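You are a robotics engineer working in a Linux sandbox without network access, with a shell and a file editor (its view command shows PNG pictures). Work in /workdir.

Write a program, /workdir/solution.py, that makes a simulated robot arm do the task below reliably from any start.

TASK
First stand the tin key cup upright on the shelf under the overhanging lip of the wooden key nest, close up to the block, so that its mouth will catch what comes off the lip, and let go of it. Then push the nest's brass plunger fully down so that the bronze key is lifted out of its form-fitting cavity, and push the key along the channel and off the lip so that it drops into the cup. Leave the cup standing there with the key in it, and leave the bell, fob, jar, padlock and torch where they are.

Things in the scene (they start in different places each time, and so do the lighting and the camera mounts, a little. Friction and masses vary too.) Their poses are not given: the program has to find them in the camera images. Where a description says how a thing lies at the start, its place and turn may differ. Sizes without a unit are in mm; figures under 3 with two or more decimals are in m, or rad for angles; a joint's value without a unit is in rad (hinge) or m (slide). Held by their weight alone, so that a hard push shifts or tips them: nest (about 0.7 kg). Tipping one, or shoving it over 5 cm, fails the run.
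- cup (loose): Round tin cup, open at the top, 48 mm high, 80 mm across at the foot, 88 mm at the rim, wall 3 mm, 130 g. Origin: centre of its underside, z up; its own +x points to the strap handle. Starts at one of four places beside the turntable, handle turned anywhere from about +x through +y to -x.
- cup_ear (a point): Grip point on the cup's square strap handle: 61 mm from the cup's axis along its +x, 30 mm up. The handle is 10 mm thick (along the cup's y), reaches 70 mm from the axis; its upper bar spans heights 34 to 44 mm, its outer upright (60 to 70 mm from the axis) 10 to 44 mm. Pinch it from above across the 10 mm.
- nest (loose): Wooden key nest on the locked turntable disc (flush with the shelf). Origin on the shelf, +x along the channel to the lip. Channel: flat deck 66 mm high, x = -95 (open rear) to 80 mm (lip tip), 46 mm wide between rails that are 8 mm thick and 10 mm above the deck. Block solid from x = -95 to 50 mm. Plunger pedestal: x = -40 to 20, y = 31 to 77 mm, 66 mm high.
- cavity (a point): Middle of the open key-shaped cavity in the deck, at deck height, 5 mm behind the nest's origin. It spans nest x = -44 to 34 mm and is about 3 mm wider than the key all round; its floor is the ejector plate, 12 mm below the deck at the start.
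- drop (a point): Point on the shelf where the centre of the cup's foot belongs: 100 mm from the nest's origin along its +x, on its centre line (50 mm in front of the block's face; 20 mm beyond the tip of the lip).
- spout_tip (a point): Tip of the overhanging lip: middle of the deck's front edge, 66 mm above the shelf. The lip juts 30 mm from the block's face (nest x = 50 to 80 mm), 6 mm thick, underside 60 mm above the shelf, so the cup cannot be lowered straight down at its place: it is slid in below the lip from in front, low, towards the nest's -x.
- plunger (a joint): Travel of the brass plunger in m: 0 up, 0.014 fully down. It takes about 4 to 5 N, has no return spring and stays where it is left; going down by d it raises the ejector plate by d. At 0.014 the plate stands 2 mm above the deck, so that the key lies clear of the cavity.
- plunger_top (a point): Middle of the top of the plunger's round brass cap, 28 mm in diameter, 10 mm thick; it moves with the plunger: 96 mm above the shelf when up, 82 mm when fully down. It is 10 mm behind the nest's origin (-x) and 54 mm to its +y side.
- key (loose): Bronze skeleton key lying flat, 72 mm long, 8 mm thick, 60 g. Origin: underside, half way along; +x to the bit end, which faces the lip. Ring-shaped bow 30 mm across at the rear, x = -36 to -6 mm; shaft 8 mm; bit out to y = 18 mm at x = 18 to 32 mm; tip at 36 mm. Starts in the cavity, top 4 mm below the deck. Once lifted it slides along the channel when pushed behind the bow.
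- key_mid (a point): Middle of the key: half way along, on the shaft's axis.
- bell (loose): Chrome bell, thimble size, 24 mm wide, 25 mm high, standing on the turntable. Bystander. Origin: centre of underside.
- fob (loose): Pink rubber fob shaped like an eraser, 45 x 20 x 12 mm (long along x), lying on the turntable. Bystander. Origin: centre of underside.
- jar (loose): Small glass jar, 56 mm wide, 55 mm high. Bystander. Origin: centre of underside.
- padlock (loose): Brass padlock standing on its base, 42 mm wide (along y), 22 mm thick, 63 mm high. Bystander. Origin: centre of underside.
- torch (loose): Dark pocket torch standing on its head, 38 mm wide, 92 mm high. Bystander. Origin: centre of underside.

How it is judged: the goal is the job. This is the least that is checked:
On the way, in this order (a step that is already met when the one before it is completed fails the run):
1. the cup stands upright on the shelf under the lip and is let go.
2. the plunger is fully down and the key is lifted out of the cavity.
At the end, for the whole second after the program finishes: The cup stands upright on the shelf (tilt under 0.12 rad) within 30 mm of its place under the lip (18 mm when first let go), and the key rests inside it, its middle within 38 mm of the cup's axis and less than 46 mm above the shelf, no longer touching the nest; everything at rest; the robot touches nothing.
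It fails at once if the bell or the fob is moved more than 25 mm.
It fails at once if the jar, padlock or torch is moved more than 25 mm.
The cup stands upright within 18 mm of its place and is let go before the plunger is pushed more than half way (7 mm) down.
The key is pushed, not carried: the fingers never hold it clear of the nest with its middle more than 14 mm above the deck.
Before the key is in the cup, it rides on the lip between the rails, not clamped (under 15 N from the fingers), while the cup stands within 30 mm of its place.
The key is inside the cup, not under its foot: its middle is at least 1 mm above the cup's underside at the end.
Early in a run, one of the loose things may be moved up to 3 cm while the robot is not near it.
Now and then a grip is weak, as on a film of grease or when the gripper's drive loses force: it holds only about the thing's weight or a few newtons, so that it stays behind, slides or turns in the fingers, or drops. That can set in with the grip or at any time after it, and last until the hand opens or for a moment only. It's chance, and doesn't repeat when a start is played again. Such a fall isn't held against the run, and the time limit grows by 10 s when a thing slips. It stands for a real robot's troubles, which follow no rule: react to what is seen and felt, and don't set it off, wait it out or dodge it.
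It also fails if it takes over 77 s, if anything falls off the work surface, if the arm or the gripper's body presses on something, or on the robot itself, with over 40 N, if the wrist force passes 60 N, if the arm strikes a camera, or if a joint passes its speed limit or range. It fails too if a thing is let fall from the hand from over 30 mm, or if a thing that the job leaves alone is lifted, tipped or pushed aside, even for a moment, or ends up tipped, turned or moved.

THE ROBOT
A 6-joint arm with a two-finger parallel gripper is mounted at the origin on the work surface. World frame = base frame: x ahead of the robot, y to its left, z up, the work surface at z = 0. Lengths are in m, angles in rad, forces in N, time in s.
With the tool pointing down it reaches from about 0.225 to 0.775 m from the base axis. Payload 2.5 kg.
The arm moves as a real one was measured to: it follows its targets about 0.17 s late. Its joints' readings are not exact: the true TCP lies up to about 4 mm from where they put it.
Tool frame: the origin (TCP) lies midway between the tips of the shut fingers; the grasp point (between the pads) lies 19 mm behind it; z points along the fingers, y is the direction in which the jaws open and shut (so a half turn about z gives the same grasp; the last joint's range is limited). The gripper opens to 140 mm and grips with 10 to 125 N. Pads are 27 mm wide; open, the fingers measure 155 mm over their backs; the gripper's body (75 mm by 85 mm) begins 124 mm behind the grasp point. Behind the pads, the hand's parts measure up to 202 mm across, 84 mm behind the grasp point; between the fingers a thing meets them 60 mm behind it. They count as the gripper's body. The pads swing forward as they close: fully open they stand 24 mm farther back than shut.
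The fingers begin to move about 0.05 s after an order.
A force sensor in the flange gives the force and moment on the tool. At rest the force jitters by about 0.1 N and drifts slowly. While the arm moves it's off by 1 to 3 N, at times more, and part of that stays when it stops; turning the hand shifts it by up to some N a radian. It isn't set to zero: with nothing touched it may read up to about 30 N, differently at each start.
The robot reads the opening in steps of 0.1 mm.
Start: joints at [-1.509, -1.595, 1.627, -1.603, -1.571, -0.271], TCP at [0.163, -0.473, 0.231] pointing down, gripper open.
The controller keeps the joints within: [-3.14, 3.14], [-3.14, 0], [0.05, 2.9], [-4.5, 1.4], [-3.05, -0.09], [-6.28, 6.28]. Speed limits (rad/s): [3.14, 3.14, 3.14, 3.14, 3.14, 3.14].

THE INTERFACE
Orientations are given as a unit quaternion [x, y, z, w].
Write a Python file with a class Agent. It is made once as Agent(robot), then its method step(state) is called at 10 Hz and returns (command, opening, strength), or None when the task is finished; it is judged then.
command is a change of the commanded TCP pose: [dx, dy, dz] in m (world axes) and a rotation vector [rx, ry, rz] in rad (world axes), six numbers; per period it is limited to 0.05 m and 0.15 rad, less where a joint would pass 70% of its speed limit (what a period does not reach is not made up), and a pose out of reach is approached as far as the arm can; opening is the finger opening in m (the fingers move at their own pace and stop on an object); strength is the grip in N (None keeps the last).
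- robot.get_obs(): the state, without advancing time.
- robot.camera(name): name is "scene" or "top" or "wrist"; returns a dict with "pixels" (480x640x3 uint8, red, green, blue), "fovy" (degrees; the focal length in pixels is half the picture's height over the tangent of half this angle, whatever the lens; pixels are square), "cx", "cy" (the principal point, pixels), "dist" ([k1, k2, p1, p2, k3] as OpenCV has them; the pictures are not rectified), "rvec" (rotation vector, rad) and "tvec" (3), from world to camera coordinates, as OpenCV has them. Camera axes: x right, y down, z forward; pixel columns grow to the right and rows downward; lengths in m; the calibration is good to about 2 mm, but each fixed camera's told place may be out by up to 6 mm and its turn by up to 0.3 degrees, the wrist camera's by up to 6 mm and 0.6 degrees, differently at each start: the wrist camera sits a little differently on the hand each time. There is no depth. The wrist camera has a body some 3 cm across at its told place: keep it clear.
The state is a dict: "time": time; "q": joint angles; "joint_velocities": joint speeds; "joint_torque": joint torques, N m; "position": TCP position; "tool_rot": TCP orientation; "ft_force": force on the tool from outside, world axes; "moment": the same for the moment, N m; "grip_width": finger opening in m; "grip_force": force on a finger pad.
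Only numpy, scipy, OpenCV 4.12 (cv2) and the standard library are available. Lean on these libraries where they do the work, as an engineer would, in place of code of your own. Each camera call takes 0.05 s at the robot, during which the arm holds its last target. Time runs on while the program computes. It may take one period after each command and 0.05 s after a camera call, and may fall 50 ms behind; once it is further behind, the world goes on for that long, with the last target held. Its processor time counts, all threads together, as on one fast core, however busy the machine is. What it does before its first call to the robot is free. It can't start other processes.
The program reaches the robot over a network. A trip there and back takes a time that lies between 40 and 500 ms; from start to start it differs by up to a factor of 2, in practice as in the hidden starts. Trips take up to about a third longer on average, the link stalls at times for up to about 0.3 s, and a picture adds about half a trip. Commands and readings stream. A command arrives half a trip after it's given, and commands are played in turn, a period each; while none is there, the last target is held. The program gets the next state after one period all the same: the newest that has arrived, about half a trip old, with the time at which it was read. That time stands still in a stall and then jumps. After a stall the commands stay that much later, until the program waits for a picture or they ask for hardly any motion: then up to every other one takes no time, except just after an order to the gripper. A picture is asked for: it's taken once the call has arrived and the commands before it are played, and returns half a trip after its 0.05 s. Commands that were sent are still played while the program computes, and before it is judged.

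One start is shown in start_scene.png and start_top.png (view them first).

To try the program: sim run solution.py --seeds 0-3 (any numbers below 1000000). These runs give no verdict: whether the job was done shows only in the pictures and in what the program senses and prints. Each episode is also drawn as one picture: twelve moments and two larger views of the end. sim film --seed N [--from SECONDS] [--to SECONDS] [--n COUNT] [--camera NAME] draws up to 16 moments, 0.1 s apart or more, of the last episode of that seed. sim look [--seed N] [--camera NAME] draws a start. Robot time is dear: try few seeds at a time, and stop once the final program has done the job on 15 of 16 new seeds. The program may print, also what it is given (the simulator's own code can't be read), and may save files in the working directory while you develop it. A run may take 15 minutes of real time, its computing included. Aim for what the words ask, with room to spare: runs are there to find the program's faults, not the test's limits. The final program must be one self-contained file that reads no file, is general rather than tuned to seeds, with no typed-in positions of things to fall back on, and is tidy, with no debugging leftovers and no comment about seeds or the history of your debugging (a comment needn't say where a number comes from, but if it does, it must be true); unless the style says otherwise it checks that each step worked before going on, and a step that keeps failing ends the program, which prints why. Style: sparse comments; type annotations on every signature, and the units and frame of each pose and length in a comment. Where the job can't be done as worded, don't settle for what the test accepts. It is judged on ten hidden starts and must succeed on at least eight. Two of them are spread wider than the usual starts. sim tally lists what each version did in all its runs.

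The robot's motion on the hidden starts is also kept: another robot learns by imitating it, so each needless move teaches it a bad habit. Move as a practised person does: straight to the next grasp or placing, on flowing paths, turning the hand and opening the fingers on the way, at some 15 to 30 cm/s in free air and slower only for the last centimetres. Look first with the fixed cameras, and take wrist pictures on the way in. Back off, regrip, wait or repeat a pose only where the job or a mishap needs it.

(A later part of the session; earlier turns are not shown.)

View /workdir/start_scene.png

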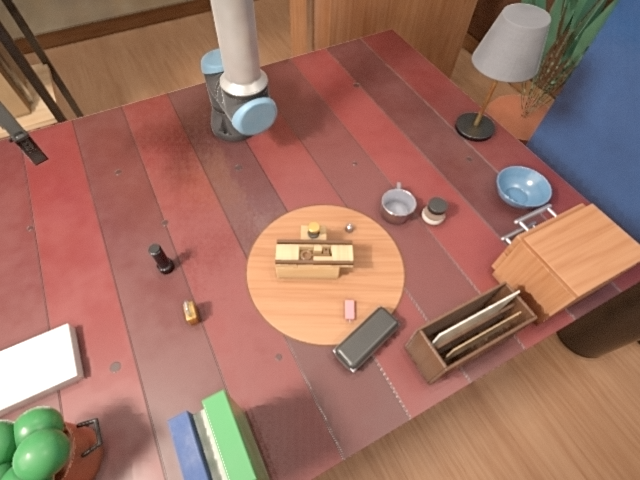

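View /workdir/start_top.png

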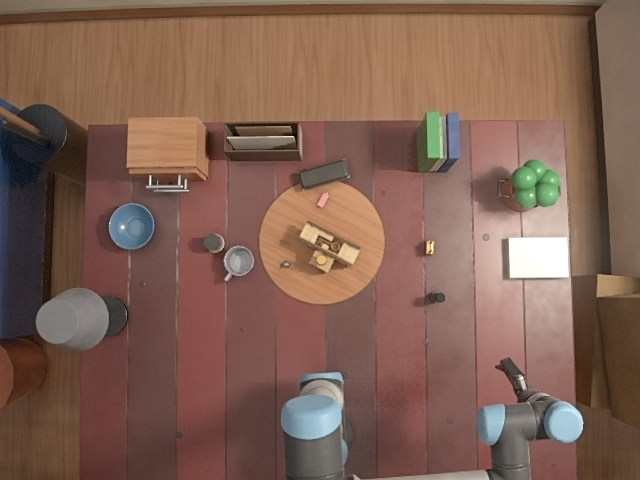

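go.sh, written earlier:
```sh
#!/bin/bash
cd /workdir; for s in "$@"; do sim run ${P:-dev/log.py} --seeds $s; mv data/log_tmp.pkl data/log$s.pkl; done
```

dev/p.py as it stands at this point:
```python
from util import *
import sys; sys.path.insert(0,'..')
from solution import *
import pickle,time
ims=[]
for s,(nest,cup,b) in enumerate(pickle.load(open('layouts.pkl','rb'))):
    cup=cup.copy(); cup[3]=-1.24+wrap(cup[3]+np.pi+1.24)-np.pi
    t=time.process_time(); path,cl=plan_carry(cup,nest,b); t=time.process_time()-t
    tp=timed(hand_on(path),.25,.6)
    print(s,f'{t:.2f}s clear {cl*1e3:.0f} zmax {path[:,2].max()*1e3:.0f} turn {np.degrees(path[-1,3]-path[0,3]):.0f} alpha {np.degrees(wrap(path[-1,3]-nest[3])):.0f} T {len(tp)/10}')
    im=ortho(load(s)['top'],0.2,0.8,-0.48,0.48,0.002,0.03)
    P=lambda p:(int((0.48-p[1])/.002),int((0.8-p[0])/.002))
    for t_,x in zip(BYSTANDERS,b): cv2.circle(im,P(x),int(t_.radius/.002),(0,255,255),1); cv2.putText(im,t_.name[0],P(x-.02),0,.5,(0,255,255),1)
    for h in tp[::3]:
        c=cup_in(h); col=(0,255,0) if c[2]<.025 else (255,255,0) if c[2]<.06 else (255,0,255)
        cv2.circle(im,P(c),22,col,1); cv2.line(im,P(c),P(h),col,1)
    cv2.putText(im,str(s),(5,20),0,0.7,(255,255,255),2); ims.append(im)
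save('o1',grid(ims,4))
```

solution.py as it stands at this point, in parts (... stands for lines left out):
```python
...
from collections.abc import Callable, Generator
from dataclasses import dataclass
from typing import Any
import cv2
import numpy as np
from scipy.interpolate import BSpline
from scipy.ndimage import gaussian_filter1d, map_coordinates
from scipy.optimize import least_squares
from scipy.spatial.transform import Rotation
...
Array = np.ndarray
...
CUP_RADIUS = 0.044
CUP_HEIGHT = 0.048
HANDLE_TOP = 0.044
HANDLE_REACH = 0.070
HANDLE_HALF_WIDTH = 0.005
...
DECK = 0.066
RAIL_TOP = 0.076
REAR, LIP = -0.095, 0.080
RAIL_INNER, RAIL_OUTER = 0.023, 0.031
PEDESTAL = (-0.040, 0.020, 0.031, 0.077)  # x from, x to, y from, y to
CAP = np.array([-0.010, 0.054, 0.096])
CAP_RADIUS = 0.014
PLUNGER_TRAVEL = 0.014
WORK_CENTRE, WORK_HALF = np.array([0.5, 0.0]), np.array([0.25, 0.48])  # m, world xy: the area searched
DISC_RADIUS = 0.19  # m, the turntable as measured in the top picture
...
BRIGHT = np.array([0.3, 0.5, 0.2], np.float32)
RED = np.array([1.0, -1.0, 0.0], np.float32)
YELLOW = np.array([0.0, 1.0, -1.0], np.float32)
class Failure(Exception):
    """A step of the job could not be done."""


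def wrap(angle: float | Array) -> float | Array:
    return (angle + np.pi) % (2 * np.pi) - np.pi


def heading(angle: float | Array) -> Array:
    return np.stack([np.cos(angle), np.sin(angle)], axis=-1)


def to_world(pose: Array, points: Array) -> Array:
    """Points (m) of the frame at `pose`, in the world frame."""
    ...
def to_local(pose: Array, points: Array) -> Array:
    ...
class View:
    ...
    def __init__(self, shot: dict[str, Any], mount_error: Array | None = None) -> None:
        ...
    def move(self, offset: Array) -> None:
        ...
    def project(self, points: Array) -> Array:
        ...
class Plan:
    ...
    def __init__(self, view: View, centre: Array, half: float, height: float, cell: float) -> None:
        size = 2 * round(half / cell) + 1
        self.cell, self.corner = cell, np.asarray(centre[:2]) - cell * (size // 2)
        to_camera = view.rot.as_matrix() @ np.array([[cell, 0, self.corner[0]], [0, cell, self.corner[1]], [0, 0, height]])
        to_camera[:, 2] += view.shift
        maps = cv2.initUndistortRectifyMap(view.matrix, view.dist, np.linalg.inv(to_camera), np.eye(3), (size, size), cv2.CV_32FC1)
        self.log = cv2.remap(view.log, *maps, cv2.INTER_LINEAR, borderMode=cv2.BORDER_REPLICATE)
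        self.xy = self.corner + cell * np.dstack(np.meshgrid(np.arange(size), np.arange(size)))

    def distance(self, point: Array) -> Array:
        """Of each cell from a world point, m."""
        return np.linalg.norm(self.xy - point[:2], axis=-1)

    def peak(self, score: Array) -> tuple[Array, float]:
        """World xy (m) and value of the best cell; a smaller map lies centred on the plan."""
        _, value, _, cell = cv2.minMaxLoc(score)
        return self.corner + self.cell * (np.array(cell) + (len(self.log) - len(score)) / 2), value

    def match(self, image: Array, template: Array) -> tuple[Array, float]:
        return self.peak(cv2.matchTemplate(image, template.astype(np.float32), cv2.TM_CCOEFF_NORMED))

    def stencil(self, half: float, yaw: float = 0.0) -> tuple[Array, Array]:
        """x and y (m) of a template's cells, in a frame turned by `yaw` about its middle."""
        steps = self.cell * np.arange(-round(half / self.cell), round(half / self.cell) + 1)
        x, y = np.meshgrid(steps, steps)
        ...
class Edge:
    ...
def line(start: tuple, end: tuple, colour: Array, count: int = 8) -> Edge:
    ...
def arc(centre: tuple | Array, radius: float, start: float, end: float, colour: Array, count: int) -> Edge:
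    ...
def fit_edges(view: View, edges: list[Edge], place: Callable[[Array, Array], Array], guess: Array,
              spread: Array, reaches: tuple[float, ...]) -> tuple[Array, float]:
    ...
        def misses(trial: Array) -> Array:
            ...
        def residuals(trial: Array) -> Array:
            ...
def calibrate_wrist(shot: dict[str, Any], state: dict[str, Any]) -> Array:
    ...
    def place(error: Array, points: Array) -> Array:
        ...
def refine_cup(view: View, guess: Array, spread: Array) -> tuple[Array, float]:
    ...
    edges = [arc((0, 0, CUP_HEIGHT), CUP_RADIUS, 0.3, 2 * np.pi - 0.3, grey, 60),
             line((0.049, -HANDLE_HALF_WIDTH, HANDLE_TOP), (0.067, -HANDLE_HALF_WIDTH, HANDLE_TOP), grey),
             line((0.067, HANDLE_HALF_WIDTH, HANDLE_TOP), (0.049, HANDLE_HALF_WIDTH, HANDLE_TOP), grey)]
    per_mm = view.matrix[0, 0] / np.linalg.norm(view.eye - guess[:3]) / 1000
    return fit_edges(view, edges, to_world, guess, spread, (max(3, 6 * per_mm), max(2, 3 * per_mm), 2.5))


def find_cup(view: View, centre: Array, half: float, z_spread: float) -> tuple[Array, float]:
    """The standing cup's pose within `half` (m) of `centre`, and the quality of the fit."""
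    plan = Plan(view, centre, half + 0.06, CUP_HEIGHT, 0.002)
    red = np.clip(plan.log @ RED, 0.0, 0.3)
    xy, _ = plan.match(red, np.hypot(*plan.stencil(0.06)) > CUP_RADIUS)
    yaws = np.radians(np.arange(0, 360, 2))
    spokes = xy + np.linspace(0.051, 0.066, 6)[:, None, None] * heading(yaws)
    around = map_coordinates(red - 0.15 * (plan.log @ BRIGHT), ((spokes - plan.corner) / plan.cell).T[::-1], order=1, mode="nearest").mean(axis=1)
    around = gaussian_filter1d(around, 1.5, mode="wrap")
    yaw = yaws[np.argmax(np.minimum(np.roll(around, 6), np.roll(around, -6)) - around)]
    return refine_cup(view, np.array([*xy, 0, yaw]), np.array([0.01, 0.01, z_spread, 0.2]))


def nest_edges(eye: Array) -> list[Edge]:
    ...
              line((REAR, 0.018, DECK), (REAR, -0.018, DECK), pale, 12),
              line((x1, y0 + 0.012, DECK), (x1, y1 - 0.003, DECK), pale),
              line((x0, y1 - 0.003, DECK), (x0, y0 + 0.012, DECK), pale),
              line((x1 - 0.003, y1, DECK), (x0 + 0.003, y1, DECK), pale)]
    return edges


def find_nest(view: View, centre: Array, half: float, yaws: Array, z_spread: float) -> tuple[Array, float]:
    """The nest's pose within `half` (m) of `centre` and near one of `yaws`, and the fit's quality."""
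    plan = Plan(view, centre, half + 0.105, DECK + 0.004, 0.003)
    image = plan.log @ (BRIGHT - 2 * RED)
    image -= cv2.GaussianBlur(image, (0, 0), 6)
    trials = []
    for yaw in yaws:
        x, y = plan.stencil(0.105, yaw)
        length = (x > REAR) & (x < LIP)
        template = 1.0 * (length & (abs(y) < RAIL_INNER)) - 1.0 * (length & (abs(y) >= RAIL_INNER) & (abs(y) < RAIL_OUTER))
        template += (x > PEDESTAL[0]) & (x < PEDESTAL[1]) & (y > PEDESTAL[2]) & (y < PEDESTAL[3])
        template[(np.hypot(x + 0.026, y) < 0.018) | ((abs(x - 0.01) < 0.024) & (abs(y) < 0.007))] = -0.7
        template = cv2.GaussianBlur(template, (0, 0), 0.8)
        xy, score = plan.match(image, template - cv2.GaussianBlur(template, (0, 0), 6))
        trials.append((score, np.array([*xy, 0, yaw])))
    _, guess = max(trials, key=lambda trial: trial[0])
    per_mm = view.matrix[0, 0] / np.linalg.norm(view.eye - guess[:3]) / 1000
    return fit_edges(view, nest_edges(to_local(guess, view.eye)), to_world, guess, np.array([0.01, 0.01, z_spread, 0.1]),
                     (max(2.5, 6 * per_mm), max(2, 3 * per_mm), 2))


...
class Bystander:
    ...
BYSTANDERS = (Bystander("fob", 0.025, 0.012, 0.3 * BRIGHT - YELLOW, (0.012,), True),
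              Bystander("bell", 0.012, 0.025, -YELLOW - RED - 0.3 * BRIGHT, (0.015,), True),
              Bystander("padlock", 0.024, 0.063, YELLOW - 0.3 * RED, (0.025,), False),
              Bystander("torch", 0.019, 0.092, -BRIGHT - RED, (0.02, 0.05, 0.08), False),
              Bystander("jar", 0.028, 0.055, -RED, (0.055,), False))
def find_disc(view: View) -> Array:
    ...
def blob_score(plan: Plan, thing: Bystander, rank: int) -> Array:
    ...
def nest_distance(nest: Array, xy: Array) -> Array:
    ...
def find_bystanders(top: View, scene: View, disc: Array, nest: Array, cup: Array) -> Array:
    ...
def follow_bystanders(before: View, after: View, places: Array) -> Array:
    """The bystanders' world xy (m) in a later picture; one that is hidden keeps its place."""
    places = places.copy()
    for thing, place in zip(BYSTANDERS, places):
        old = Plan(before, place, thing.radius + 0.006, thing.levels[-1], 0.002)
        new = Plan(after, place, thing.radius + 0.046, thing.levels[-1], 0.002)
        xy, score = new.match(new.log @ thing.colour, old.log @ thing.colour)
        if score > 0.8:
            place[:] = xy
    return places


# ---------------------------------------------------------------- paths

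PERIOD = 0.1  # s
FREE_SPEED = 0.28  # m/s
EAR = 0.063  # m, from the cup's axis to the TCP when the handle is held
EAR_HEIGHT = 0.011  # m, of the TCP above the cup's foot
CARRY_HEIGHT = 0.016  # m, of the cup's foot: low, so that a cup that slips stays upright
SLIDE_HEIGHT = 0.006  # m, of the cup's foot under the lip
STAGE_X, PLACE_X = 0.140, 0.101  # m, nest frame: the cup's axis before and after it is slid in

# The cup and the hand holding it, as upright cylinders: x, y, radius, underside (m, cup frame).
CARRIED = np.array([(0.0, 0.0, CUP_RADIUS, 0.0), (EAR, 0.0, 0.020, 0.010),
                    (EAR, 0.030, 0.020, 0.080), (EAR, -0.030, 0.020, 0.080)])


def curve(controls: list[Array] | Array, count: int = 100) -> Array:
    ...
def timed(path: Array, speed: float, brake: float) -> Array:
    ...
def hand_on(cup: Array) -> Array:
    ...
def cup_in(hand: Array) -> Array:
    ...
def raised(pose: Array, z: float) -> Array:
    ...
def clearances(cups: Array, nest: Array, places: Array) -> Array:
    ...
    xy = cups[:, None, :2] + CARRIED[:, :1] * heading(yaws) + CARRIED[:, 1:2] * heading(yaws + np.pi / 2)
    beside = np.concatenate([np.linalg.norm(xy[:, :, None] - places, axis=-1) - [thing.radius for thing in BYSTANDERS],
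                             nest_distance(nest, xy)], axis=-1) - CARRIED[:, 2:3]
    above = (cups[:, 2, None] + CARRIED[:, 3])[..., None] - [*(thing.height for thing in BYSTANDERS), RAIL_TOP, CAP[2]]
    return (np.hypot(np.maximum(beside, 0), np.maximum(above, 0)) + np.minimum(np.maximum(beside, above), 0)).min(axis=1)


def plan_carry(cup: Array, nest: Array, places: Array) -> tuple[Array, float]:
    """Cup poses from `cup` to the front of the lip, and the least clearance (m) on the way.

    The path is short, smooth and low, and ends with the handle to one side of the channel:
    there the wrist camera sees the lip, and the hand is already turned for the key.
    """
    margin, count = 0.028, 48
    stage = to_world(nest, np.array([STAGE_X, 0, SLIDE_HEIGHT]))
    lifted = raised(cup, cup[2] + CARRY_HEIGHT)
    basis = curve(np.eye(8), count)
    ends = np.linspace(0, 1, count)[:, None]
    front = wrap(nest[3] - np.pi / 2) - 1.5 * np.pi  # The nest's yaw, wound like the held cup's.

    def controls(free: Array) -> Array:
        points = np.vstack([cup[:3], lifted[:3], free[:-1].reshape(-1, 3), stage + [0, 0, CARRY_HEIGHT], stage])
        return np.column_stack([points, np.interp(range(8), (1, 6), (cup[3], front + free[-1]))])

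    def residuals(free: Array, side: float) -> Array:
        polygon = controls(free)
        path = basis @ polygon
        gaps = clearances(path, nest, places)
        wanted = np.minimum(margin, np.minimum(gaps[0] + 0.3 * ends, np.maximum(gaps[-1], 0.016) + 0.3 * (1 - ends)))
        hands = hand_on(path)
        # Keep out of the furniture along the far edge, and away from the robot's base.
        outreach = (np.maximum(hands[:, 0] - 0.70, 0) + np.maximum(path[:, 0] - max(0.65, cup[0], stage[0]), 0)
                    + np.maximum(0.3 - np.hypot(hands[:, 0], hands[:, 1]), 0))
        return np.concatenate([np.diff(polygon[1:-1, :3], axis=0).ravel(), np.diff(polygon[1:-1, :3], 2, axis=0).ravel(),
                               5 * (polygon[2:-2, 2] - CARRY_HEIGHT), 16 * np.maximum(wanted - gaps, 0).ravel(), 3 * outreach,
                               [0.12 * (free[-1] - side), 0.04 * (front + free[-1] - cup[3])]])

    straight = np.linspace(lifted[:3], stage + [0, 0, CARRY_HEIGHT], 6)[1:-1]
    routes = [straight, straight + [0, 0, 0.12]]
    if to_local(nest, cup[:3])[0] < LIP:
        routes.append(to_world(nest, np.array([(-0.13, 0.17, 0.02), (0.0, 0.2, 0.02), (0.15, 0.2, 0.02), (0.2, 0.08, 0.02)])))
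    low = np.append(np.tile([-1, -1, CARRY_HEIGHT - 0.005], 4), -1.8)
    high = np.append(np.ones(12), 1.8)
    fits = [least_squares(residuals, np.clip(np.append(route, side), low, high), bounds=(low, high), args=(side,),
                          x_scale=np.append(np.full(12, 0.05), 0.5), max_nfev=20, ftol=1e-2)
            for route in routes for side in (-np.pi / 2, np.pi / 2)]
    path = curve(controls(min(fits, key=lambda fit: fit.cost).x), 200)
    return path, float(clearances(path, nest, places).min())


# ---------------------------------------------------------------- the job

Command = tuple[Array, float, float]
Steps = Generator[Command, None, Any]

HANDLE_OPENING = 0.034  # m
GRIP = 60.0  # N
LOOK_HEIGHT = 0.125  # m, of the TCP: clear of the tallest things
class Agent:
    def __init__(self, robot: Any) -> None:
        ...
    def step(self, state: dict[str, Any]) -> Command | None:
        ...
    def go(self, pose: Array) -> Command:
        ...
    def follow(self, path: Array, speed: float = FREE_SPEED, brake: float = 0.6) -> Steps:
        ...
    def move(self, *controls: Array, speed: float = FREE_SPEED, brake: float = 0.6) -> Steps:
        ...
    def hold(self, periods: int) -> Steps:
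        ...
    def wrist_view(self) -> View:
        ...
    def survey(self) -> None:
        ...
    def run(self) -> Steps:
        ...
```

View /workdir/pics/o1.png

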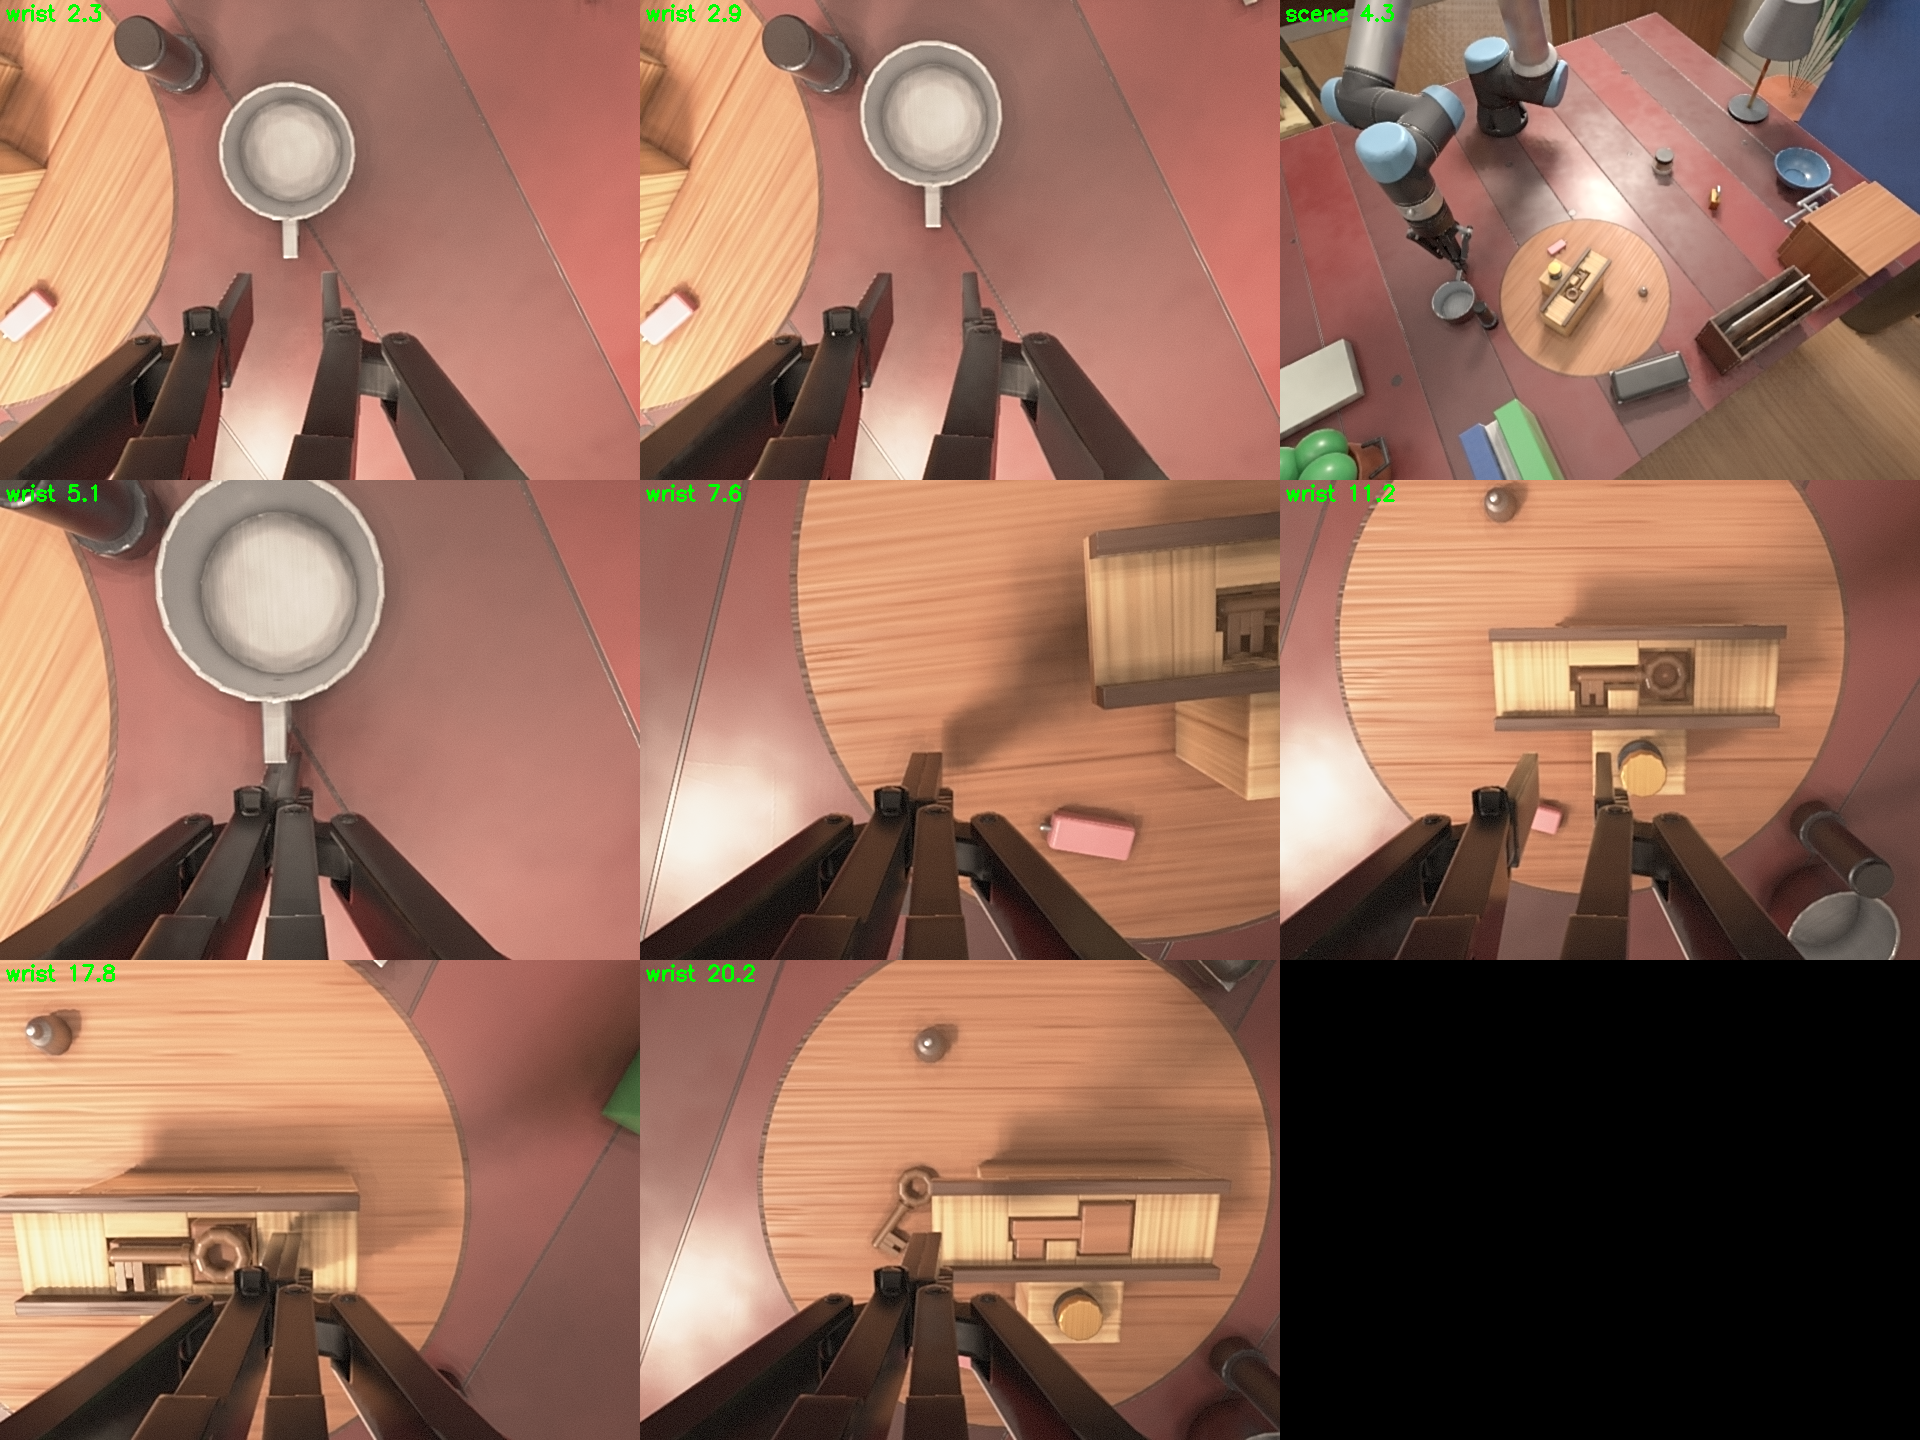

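```bash
cd /workdir; python3 - <<'E'
s=open('solution.py').read()
s=s[:s.index("# ---------------------------------------------------------------- the job")]
s=s.replace('''        self.xy = self.corner''','''        self.seen = (maps[0] >= 0) & (maps[0] < view.log.shape[1]) & (maps[1] >= 0) & (maps[1] < view.log.shape[0])
        self.xy = self.corner''')
s=s.replace('''yaws: Array, z_spread: float) -> tuple[Array, float]:
    """The nest's''','''yaws: Array, cup: Array | None = None) -> tuple[Array, float]:
    """The nest's''')
s=s.replace('''    image -= cv2.GaussianBlur(image, (0, 0), 6)
''','''    usable = plan.seen if cup is None else plan.seen & (plan.distance(cup) > CUP_RADIUS + 0.008)
    image[~usable] = np.median(image[usable])
    image -= cv2.GaussianBlur(image, (0, 0), 6)
''')
s=s.replace("np.array([0.01, 0.01, z_spread, 0.1])","np.array([0.01, 0.01, 0.0005, 0.05])")
s=s.replace(", z_spread: float) -> tuple[Array, float]:\n    \"\"\"The standing",") -> tuple[Array, float]:\n    \"\"\"The standing").replace("np.array([0.01, 0.01, z_spread, 0.2])","np.array([0.01, 0.01, 0.0005, 0.2])")
s=s.replace('''        old = Plan(before, place, thing.radius + 0.006, thing.levels[-1], 0.002)
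        new = Plan(after, place, thing.radius + 0.046, thing.levels[-1], 0.002)
''','''        half = thing.radius + 0.3 * thing.height
        old = Plan(before, place, half, thing.height / 2, 0.002)
        new = Plan(after, place, half + 0.04, thing.height / 2, 0.002)
''')
s=s.replace("EAR_HEIGHT = 0.011","EAR_HEIGHT = 0.013").replace("STAGE_X, PLACE_X = 0.140, 0.101","STAGE_X, PLACE_X = 0.145, 0.101")
a=s.index("def plan_carry")
s=s[:a]+'''def plan_carry(cup: Array, nest: Array, places: Array) -> Array:
    """Cup poses from `cup` to the front of the lip.

    The path is short, smooth and low, and ends with the handle to one side of the channel:
    there the wrist camera sees the lip, and the hand is already turned for the key.
    """
    margin, count = 0.028, 48
    stage, place = to_world(nest, np.array([(STAGE_X, 0, CARRY_HEIGHT), (PLACE_X, 0, 0)]))
    lifted = raised(cup, CARRY_HEIGHT)
    basis = curve(np.eye(8), count)
    progress = np.linspace(0, 1, count)[:, None]
    facing = wound(nest[3])

    def controls(free: Array) -> Array:
        points = np.vstack([cup[:3], lifted[:3], free[:-1].reshape(-1, 3), stage])
        return np.column_stack([points, np.interp(range(8), (1, 7), (cup[3], facing + free[-1]))])

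    def residuals(free: Array, side: float) -> Array:
        polygon = controls(free)
        path = basis @ polygon
        gaps = clearances(np.vstack([path, [*place, path[-1, 3]]]), nest, places)
        gaps, placed = gaps[:-1], gaps[-1, :len(BYSTANDERS)]
        wanted = np.minimum(margin, np.minimum(gaps[0] + 0.3 * progress, np.maximum(gaps[-1], 0.018) + 0.3 * (1 - progress)))
        hands = hand_on(path)
        # Keep out of the furniture along the far edge, and away from the robot's base.
        outreach = (np.maximum(hands[:, 0] - 0.70, 0) + np.maximum(path[:, 0] - max(0.65, cup[0], stage[0]), 0)
                    + np.maximum(0.3 - np.hypot(hands[:, 0], hands[:, 1]), 0))
        return np.concatenate([np.diff(polygon[1:, :3], axis=0).ravel(), np.diff(polygon[1:, :3], 2, axis=0).ravel(),
                               5 * (polygon[2:-1, 2] - CARRY_HEIGHT), 16 * np.maximum(wanted - gaps, 0).ravel(),
                               16 * np.maximum(0.016 - placed, 0), 3 * outreach,
                               [0.12 * (free[-1] - side), 0.04 * (facing + free[-1] - cup[3])]])

    straight = np.linspace(lifted[:3], stage, 7)[1:-1]
    routes = [straight, straight + [0, 0, 0.12]]
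    if to_local(nest, cup[:3])[0] < LIP:
        round_pedestal = [(-0.14, 0.15, 0.02), (-0.03, 0.2, 0.02), (0.09, 0.22, 0.02), (0.19, 0.17, 0.02), (0.2, 0.06, 0.02)]
        routes.append(to_world(nest, np.array(round_pedestal)))
    low, high = np.append(np.tile([-1, -1, CARRY_HEIGHT - 0.002], 5), -1.8), np.append(np.ones(15), 1.8)
    fits = [least_squares(residuals, np.clip(np.append(route, side), low, high), bounds=(low, high), args=(side,),
                          x_scale=np.append(np.full(15, 0.05), 0.5), max_nfev=20, ftol=1e-2)
            for route in routes for side in (-np.pi / 2, np.pi / 2)]
    return curve(controls(min(fits, key=lambda fit: fit.cost).x), 200)


# ---------------------------------------------------------------- the job

Command = tuple[Array, float, float]
Steps = Generator[Command, None, Any]

TRIES = 3
GOOD_FIT = 0.45  # share of an outline that must be found
OPEN = 0.028  # m, to take and let go of the handle
GRIP = 25.0  # N: enough for the cup, yet the handle slides before the wrist is overloaded
CLEAR_HEIGHT = 0.125  # m, of the TCP: above the tallest things
LOOK_HEIGHT = 0.062  # m, of the TCP: just above the cup's rim
PUSH_HEIGHT = DECK + 0.0042  # m, nest frame: over the raised plate, under the key's top
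PUSH_FROM, PUSH_TO = -0.060, 0.080  # m, nest x of the TCP


class Agent:
    def __init__(self, robot: Any) -> None:
        self.robot = robot
        self.opening = OPEN
        self.job = self.run()

    def step(self, state: dict[str, Any]) -> Command | None:
        self.state = state
        try:
            return next(self.job, None)
        except Failure as failure:
            print(f"Stopped: {failure}")
            return None

    def run(self) -> Steps:
        self.target = self.measured()
        self.survey()
        yield from self.attempt(self.stand_cup, "the cup could not be stood under the lip", 2 * TRIES)
        yield from self.attempt(self.eject_key, "the key could not be pushed into the cup", TRIES)
        print("Done: the key lies in the cup.")

    def attempt(self, action: Callable[[], Steps], complaint: str, tries: int) -> Steps:
        """Repeat an action, which returns what went wrong or None, until it works."""
        for _ in range(tries):
            trouble = yield from action()
            if trouble is None:
                return
            print(f"{self.state['time']:.1f} s: {trouble}")
        raise Failure(complaint)

    # Moving

    def measured(self) -> Array:
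        """The hand's pose as last read."""
        x_axis = Rotation.from_quat(self.state["tool_rot"]).apply([1, 0, 0])
        return np.array([*self.state["position"], np.arctan2(x_axis[1], x_axis[0])])

    def go(self, pose: Array) -> Command:
        change, self.target = pose - self.target, pose
        return np.array([*change[:3], 0, 0, change[3]]), self.opening, GRIP

    def move(self, *controls: Array, speed: float = FREE_SPEED, brake: float = 0.6) -> Steps:
        for pose in timed(curve([self.target, *controls]), speed, brake):
            yield self.go(pose)

    def wait(self, done: Callable[[], bool], periods: int = 15) -> Steps:
        for _ in range(periods):
            if done():
                return
            yield self.go(self.target)

    def arrived(self, within: float) -> bool:
        """Whether the TCP was last read within this many m of its target."""
        return bool(np.linalg.norm(self.state["position"] - self.target[:3]) < within)

    def touch_down(self, force: float, lowest: float) -> Steps:
        """Sink until the world z force reaches `force` (N); False if the TCP gets to `lowest` (m) first.

        The target stays a fixed step below the last reading, which bounds the force at any delay.
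        """
        for _ in range(40):
            height = self.state["position"][2]
            if self.state["ft_force"][2] > force or height < lowest:
                break
            yield self.go(raised(self.target, min(self.target[2], max(self.target[2] - 0.001, height - 0.002))))
        return self.state["ft_force"][2] > force

    # Looking

    def wrist_view(self) -> View:
        return View(self.robot.camera("wrist"), self.mount_error)

    def survey(self) -> None:
        """Find everything from the start pose. The two fixed cameras are made to agree on the nest."""
        for _ in range(TRIES):
            top, self.scene = View(self.robot.camera("top")), View(self.robot.camera("scene"))
            self.mount_error, pads_fit = calibrate_wrist(self.robot.camera("wrist"), self.state)
            disc = find_disc(top)
            nest, nest_fit = find_nest(top, disc, 0.07, np.radians(np.arange(0, 360, 6)))
            aslant, aslant_fit = find_nest(self.scene, nest, 0.03, nest[3:])
            self.cup, cup_fit = find_cup(top, WORK_CENTRE, WORK_HALF[1])
            if min(pads_fit, nest_fit, aslant_fit, cup_fit) > GOOD_FIT:
                self.nest = (nest + aslant) / 2
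                top.move(self.nest[:3] - nest[:3])
                self.scene.move(self.nest[:3] - aslant[:3])
                self.cup[:2] += self.nest[:2] - nest[:2]
                self.places = find_bystanders(top, self.scene, disc, self.nest, self.cup)
                return
        raise Failure("the nest, the cup or the finger pads could not be found in the pictures")

    def look_round(self) -> None:
        """Update the nest and the bystanders, which may have been moved since the survey."""
        scene = View(self.robot.camera("scene"))
        scene.move(self.scene.eye - scene.eye)
        self.see_nest(scene, 0.04)
        old = self.places
        self.places, self.scene = follow_bystanders(self.scene, scene, self.places), scene
        DEBUG('places', (self.places - old).ravel())

    def see_nest(self, view: View, half: float) -> bool:
        nest, fit = find_nest(view, self.nest, half, self.nest[3] + np.array([-0.2, -0.1, 0, 0.1, 0.2]), self.cup)
        DEBUG('nest', fit, nest, to_local(self.nest, nest[:3]), nest[3] - self.nest[3])
        if fit > GOOD_FIT:
            self.nest = raised(nest, 0)
        return fit > GOOD_FIT

    def see_cup(self, view: View, half: float) -> bool:
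        cup, fit = find_cup(view, self.cup, half)
        DEBUG('cup', fit, cup, cup - self.cup)
        if fit > GOOD_FIT:
            self.cup = raised(cup, 0)
        return fit > GOOD_FIT

    def over_nest(self, x: float, y: float, z: float) -> Array:
        """The hand pose at this point (m, nest frame) with the jaws along the channel."""
        yaw = self.target[3] + wrap(2 * (self.nest[3] + np.pi / 2 - self.target[3])) / 2
        return np.array([*to_world(self.nest, np.array([x, y, z])), yaw])

    def camera_side(self) -> float:
        """+1 if the wrist camera is on the nest's +y side of the fingers, else -1."""
        return float(np.sign(np.sin(self.target[3] - self.nest[3])))

    # The cup

    def stand_cup(self) -> Steps:
        for action in (self.take_cup, self.carry_cup, self.slide_cup_in):
            trouble = yield from action()
            if trouble:
                return trouble
        return None

    def pinch_pose(self) -> Array:
        return hand_on(np.array([*self.cup[:2], 0, wound(self.cup[3])]))

    def holding(self) -> bool:
        return abs(self.state["grip_width"] - 2 * HANDLE_HALF_WIDTH) < 0.004

    def take_cup(self) -> Steps:
        self.opening = OPEN
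        look = raised(self.pinch_pose(), LOOK_HEIGHT)
        above = raised(look, CLEAR_HEIGHT + 0.04)
        if np.abs(look - self.target)[[0, 1, 3]] @ [1, 1, 0.05] < 0.04:
            yield from self.move(raised(self.target, LOOK_HEIGHT), raised(self.target, LOOK_HEIGHT), look)
        else:
            lift = [raised(self.target, CLEAR_HEIGHT + 0.04)] if self.target[2] < CLEAR_HEIGHT else []
            middle = raised((self.target + above) / 2, max(self.target[2], above[2]))
            middle[:2] *= max(1, min(0.42, np.hypot(*above[:2])) / np.hypot(*middle[:2]))
            yield from self.move(*lift, middle, above, raised(look, CLEAR_HEIGHT), look)
        if not self.see_cup(self.wrist_view(), 0.045):
            yield from self.search_cup()
            return "the cup was not where it had been seen"
        pinch = self.pinch_pose()
        pinch[3] = self.target[3] + wrap(pinch[3] - self.target[3])
        yield from self.move(raised(pinch, LOOK_HEIGHT), raised(pinch, LOOK_HEIGHT - 0.01), pinch, brake=0.35)
        yield self.go(pinch)
        self.opening = 0.0
        yield self.go(pinch)
        self.look_round()
        self.route = hand_on(plan_carry(cup_in(pinch), self.nest, self.places))
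        yield from self.wait(lambda: self.state["grip_force"] > GRIP / 2 or self.state["grip_width"] < 0.004, 8)
        if not self.holding():
            yield from self.let_go()
            return "the fingers missed the handle"
        return None

    def let_go(self) -> Steps:
        self.opening = OPEN
        yield self.go(self.target)
        yield from self.wait(lambda: self.state["grip_width"] > 0.018)

    def search_cup(self) -> Steps:
        """Rise over the place where the cup was last known, and look for it from there."""
        over = raised(hand_on(self.cup), CLEAR_HEIGHT + 0.05)
        over[3] = self.target[3] + wrap(over[3] - self.target[3])
        yield from self.move(raised(self.target, CLEAR_HEIGHT), raised(self.target, over[2]), over)
        if not (self.see_cup(self.wrist_view(), 0.15) or self.see_cup(View(self.robot.camera("scene")), 0.3)):
            raise Failure("the cup is not to be seen standing upright")

    def carry_cup(self) -> Steps:
        if np.linalg.norm(to_local(self.nest, self.cup[:3])[:2] - [0.12, 0]) < 0.035:
            yield from self.move(self.target + [0, 0, SLIDE_HEIGHT, 0])  # Too near the lip to be lifted.
            return None
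        for pose in timed(self.route, 0.25, 0.6):
            if not self.holding():
                self.cup = raised(cup_in(self.measured()), 0)
                self.opening = OPEN
                yield from self.search_cup()
                return "the cup slipped out of the fingers"
            yield self.go(pose)
        return None

    def slide_cup_in(self) -> Steps:
        view = self.wrist_view()
        expected = cup_in(self.target)
        held, fit = refine_cup(view, expected, np.array([0.005, 0.005, 0.01, 0.05]))
        DEBUG('held', fit, to_local(expected, held[:3]), held[3] - expected[3])
        self.cup = raised(held if fit > GOOD_FIT else expected, 0)
        if fit < GOOD_FIT or np.linalg.norm(held[:3] - expected[:3]) > 0.006:
            yield from self.set_down(max(held[2], 0) if fit > GOOD_FIT else 0.0)
            return "the cup shifted in the fingers"
        self.see_nest(view, 0.035)
        shift = to_world(self.nest, np.array([PLACE_X, 0, 0]))[:2] - self.cup[:2]
        start = raised(self.target, EAR_HEIGHT + SLIDE_HEIGHT)
        end = start + [*shift, 0, 0]
        yield from self.move(start + [*(0.1 * shift), 0, 0], start + [*(0.3 * shift), 0, 0], end, raised(end, EAR_HEIGHT + 0.002), speed=0.1, brake=0.2)
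        self.cup[:2] += shift
        yield from self.set_down(0.0)
        look = self.over_nest(0.04, -0.045 * self.camera_side(), CLEAR_HEIGHT)
        for pose in timed(curve([self.target, raised(self.target, 0.08), raised(self.target, CLEAR_HEIGHT + 0.005), look]), FREE_SPEED, 0.6):
            if pose[2] > 0.105:
                self.opening = 0.0
            yield self.go(pose)
        view = self.wrist_view()
        if not self.see_nest(view, 0.035):
            raise Failure("the nest is not to be seen from above")
        if not self.see_cup(view, 0.05):
            yield from self.search_cup()
        miss = np.linalg.norm(to_local(self.nest, self.cup[:3])[:2] - [0.1, 0])
        DEBUG('placed', to_local(self.nest, self.cup[:3]))
        return None if miss < 0.010 else f"the cup stands {1000 * miss:.0f} mm from its place"

    def set_down(self, gap: float) -> Steps:
        """Lower the cup, whose foot is at least `gap` (m) up, until the shelf is felt, and let go."""
        if gap > 0.004:
            yield from self.move(self.target - [0, 0, gap - 0.002, 0], brake=0.2)
        yield from self.wait(lambda: self.arrived(0.012))
        yield from self.touch_down(self.state["ft_force"][2] + 2.5, EAR_HEIGHT - 0.003)
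        yield from self.let_go()

    # The key

    def eject_key(self) -> Steps:
        for action in (self.press_plunger, self.push_key):
            trouble = yield from action()
            if trouble:
                return trouble
        return None

    def press_plunger(self) -> Steps:
        cap = self.over_nest(*CAP)
        free = self.state["ft_force"][2]
        approach = timed(curve([self.target, raised(cap, CLEAR_HEIGHT), raised(cap, CAP[2] + 0.015), raised(cap, CAP[2] + 0.005)]), FREE_SPEED, 0.4)
        for pose in approach:
            yield self.go(pose)
        # The cap's height is felt on the way down, so that the hand can slow just short of the stop.
        readings, top = [], None
        lowest = CAP[2] - PLUNGER_TRAVEL + 0.004
        for _ in range(30):
            height, force = self.state["position"][2], self.state["ft_force"][2]
            if height > CAP[2] + 0.005 or len(readings) < 2:
                readings.append(force)
                free = np.median(readings)
            elif force > free + 2.5:
                top = (height + last) / 2
                break
            elif self.arrived(0.0005):
                break
            last = height
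            yield self.go(raised(cap, max(self.target[2] - 0.0025, lowest)))
        if top is not None:
            lowest = top - PLUNGER_TRAVEL + 0.0005
        while self.target[2] > lowest:
            yield self.go(raised(cap, max(self.target[2] - 0.003, lowest)))
        stopped = yield from self.touch_down(free + 9, CAP[2] - PLUNGER_TRAVEL - 0.006)
        bottom = self.state["position"][2]
        DEBUG('plunger', top, bottom, stopped, self.state['ft_force'][2] - free)
        if not stopped or abs(bottom - (CAP[2] - PLUNGER_TRAVEL)) > 0.006:
            yield from self.move(self.over_nest(0.04, -0.045 * self.camera_side(), CLEAR_HEIGHT))
            self.see_nest(self.wrist_view(), 0.035)
            return "the plunger's stop was not felt"
        self.nest[2] = bottom - (CAP[2] - PLUNGER_TRAVEL)
        return None

    def push_key(self) -> Steps:
        start, end = self.over_nest(PUSH_FROM, 0, PUSH_HEIGHT), self.over_nest(PUSH_TO, 0, PUSH_HEIGHT)
        yield from self.move(raised(self.target, 0.102), raised(start, 0.105), raised(start, 0.085), start, brake=0.35)
        yield self.go(start)
        yield from self.move(end, speed=0.12)
        look = self.over_nest(0.14, -0.04 * self.camera_side(), CLEAR_HEIGHT)
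        yield from self.move(self.over_nest(PUSH_TO + 0.015, 0, PUSH_HEIGHT + 0.01), self.over_nest(PUSH_TO + 0.02, 0, CLEAR_HEIGHT - 0.01), look)
        view = self.wrist_view()
        self.see_nest(view, 0.02)
        self.see_cup(view, 0.02)
        return None


def DEBUG(*a):
    with np.printoptions(precision=4, suppress=True):
        print(*[round(float(x), 4) if isinstance(x, float) else x for x in a])
'''
s=s.replace('''def heading(''','''def wound(yaw: float) -> float:
    """A held cup's yaw, in the one turn that keeps the last joint well inside its range."""
    return wrap(yaw + 1.5 * np.pi) - 1.5 * np.pi


def heading(''')
open('solution.py','w').write(s)
E
cd dev; sed -i 's/path,cl=plan_carry(cup,nest,b)/path=plan_carry(cup,nest,b); cl=clearances(path,nest,b).min(); pc=clearances(np.array([[*to_world(nest,np.array([PLACE_X,0,0])),path[-1,3]]]),nest,b)[0,:5].min()/; s/ zmax/ placed {pc*1e3:.0f} zmax/; s/cup\[3\]=-1.24+wrap(cup\[3\]+np.pi+1.24)-np.pi/cup[3]=wound(cup[3])/' p.py; OMP_NUM_THREADS=1 python3 p.py; cd ..; dev/go.sh 1 21
```

```text
0 0.18s clear 21 placed 16 zmax 19 turn -124 alpha 67 T 2.7
1 0.16s clear 21 placed 21 zmax 19 turn 51 alpha 84 T 2.3
2 0.09s clear 16 placed 25 zmax 16 turn 99 alpha 87 T 2.1
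3 0.12s clear 21 placed 25 zmax 16 turn 59 alpha 83 T 2.1
4 0.08s clear 17 placed 12 zmax 17 turn -10 alpha -103 T 1.9
5 0.23s clear 21 placed 34 zmax 18 turn 142 alpha 68 T 3.2
6 0.21s clear 21 placed 15 zmax 40 turn 47 alpha -69 T 2.5
7 0.27s clear 21 placed 16 zmax 23 turn 134 alpha 82 T 3.2
8 0.08s clear 21 placed 21 zmax 16 turn -63 alpha 97 T 1.3
9 0.18s clear 21 placed 50 zmax 16 turn 204 alpha 69 T 3.2
10 0.08s clear 21 placed 16 zmax 16 turn -64 alpha -81 T 1.8
11 0.18s clear 20 placed 16 zmax 43 turn -3 alpha 66 T 1.6
12 0.08s clear 21 placed 21 zmax 16 turn 17 alpha 88 T 1.6
13 0.22s clear 21 placed 15 zmax 26 turn 51 alpha 91 T 2.9
14 0.12s clear 21 placed 16 zmax 16 turn 57 alpha 73 T 1.3
15 0.28s clear 21 placed 42 zmax 54 turn -90 alpha -17 T 3.5
16 0.21s clear 21 placed 30 zmax 31 turn 50 alpha -91 T 2.7
17 0.08s clear 21 placed 24 zmax 16 turn -76 alpha 98 T 1.5
18 0.09s clear 21 placed 13 zmax 16 turn -93 alpha 103 T 1.8
19 0.24s clear 10 placed 16 zmax 30 turn -15 alpha -88 T 3.4
20 0.27s clear 21 placed 37 zmax 17 turn -7 alpha 54 T 2.8
21 0.13s clear 16 placed 11 zmax 52 turn -22 alpha 96 T 1.5
22 0.20s clear 21 placed 16 zmax 20 turn 38 alpha 71 T 2.9
23 0.14s clear 21 placed 22 zmax 16 turn 68 alpha 82 T 2.1
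seed 1: ran (20.24 s, 0.57 s of it while the program computed)
  peaks (forces smoothed over 0.04 s; joint_speed as a share of its limit): {'wrist_N': 21.8, 'joint_speed': 0.24}
  printed:
    cup 1.0 [ 0.4817 -0.3147  0.0003  2.6097] [ 0.0014 -0.0032  0.0002 -0.0002]
    nest 0.875 [ 0.6156 -0.0804  0.0001  2.0211] [ 0. -0.  0.] 0.0005
    places [0. 0. 0. 0. 0. 0. 0. 0. 0. 0.]
    held 0.7763 [ 0.0112 -0.0021 -0.0001] -0.015
    7.8 s: the cup shifted in the fingers
    cup 0.9079 [ 0.5531  0.0502 -0.0003  3.4991] [ 0.0118  0.002  -0.0003  6.3037]
    nest 0.9219 [ 0.6147 -0.0805  0.      2.0217] [0.0003 0.0009 0.    ] 0.0006
    places [0.    0.    0.    0.    0.    0.    0.    0.002 0.    0.   ]
    held 0.8289 [ 0.0004 -0.0001 -0.0045] 0.0003
    nest 0.9792 [ 0.6149 -0.0843  0.0029  2.0149] [-0.0036  0.0014  0.0029] -0.0069
    nest 0.7656 [ 0.6162 -0.0834  0.0033  2.0154] [ 0.0003 -0.0016  0.0033] 0.0005
    cup 0.7763 [0.5727 0.0079 0.     3.5023] [0.0011 0.001  0.     6.2861]
    placed [0.1011 0.0001 0.    ]
    plunger 0.0977 0.0825 True 15.9973
    nest 0.8972 [ 0.6153 -0.0833  0.0028  2.0193] [0.0005 0.0008 0.0023] 0.0039
    cup 0.8421 [ 0.5674  0.0118 -0.0001  3.4686] [-0.0052  0.0039 -0.0001 -0.0337]
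    Done: the key lies in the cup.
seed 1 drawn, picture: /workdir/pics/film_28_1.png
1 run
seed 21: ran (17.69 s, 0.39 s of it while the program computed)
  peaks (forces smoothed over 0.04 s; joint_speed as a share of its limit): {'wrist_N': 20.4, 'joint_speed': 0.25}
  printed:
    cup 1.0 [ 0.4413  0.2848 -0.0008  3.2209] [ 0.0085 -0.0289 -0.0008 -0.0038]
    nest 0.8828 [0.5136 0.0168 0.0002 1.1599] [-0.0002  0.0001  0.0001] 0.0009
    places [0. 0. 0. 0. 0. 0. 0. 0. 0. 0.]
    held 0.7895 [-0.0025 -0.0052 -0.0008] 0.1139
    nest 0.8519 [0.5093 0.0151 0.0002 1.1486] [-0.0032  0.0033  0.0002] -0.0112
    nest 0.625 [ 0.5089  0.0141 -0.0027  1.1563] [-0.0011 -0.     -0.0027] 0.0076
    cup 0.7763 [ 0.5483  0.1038 -0.002   2.8509] [-0.0024 -0.0035 -0.002   6.1714]
    placed [0.0979 0.     0.    ]
    plunger 0.0967 0.0821 True 12.0185
    nest 0.7115 [0.5104 0.0161 0.0005 1.1587] [ 0.0024 -0.0006  0.0005] 0.0024
    cup 0.8289 [ 0.5474  0.1042 -0.0025  2.8555] [-0.0009  0.0005 -0.0025  0.0046]
    Done: the key lies in the cup.
seed 21 drawn, picture: /workdir/pics/film_29_21.png
1 run
```

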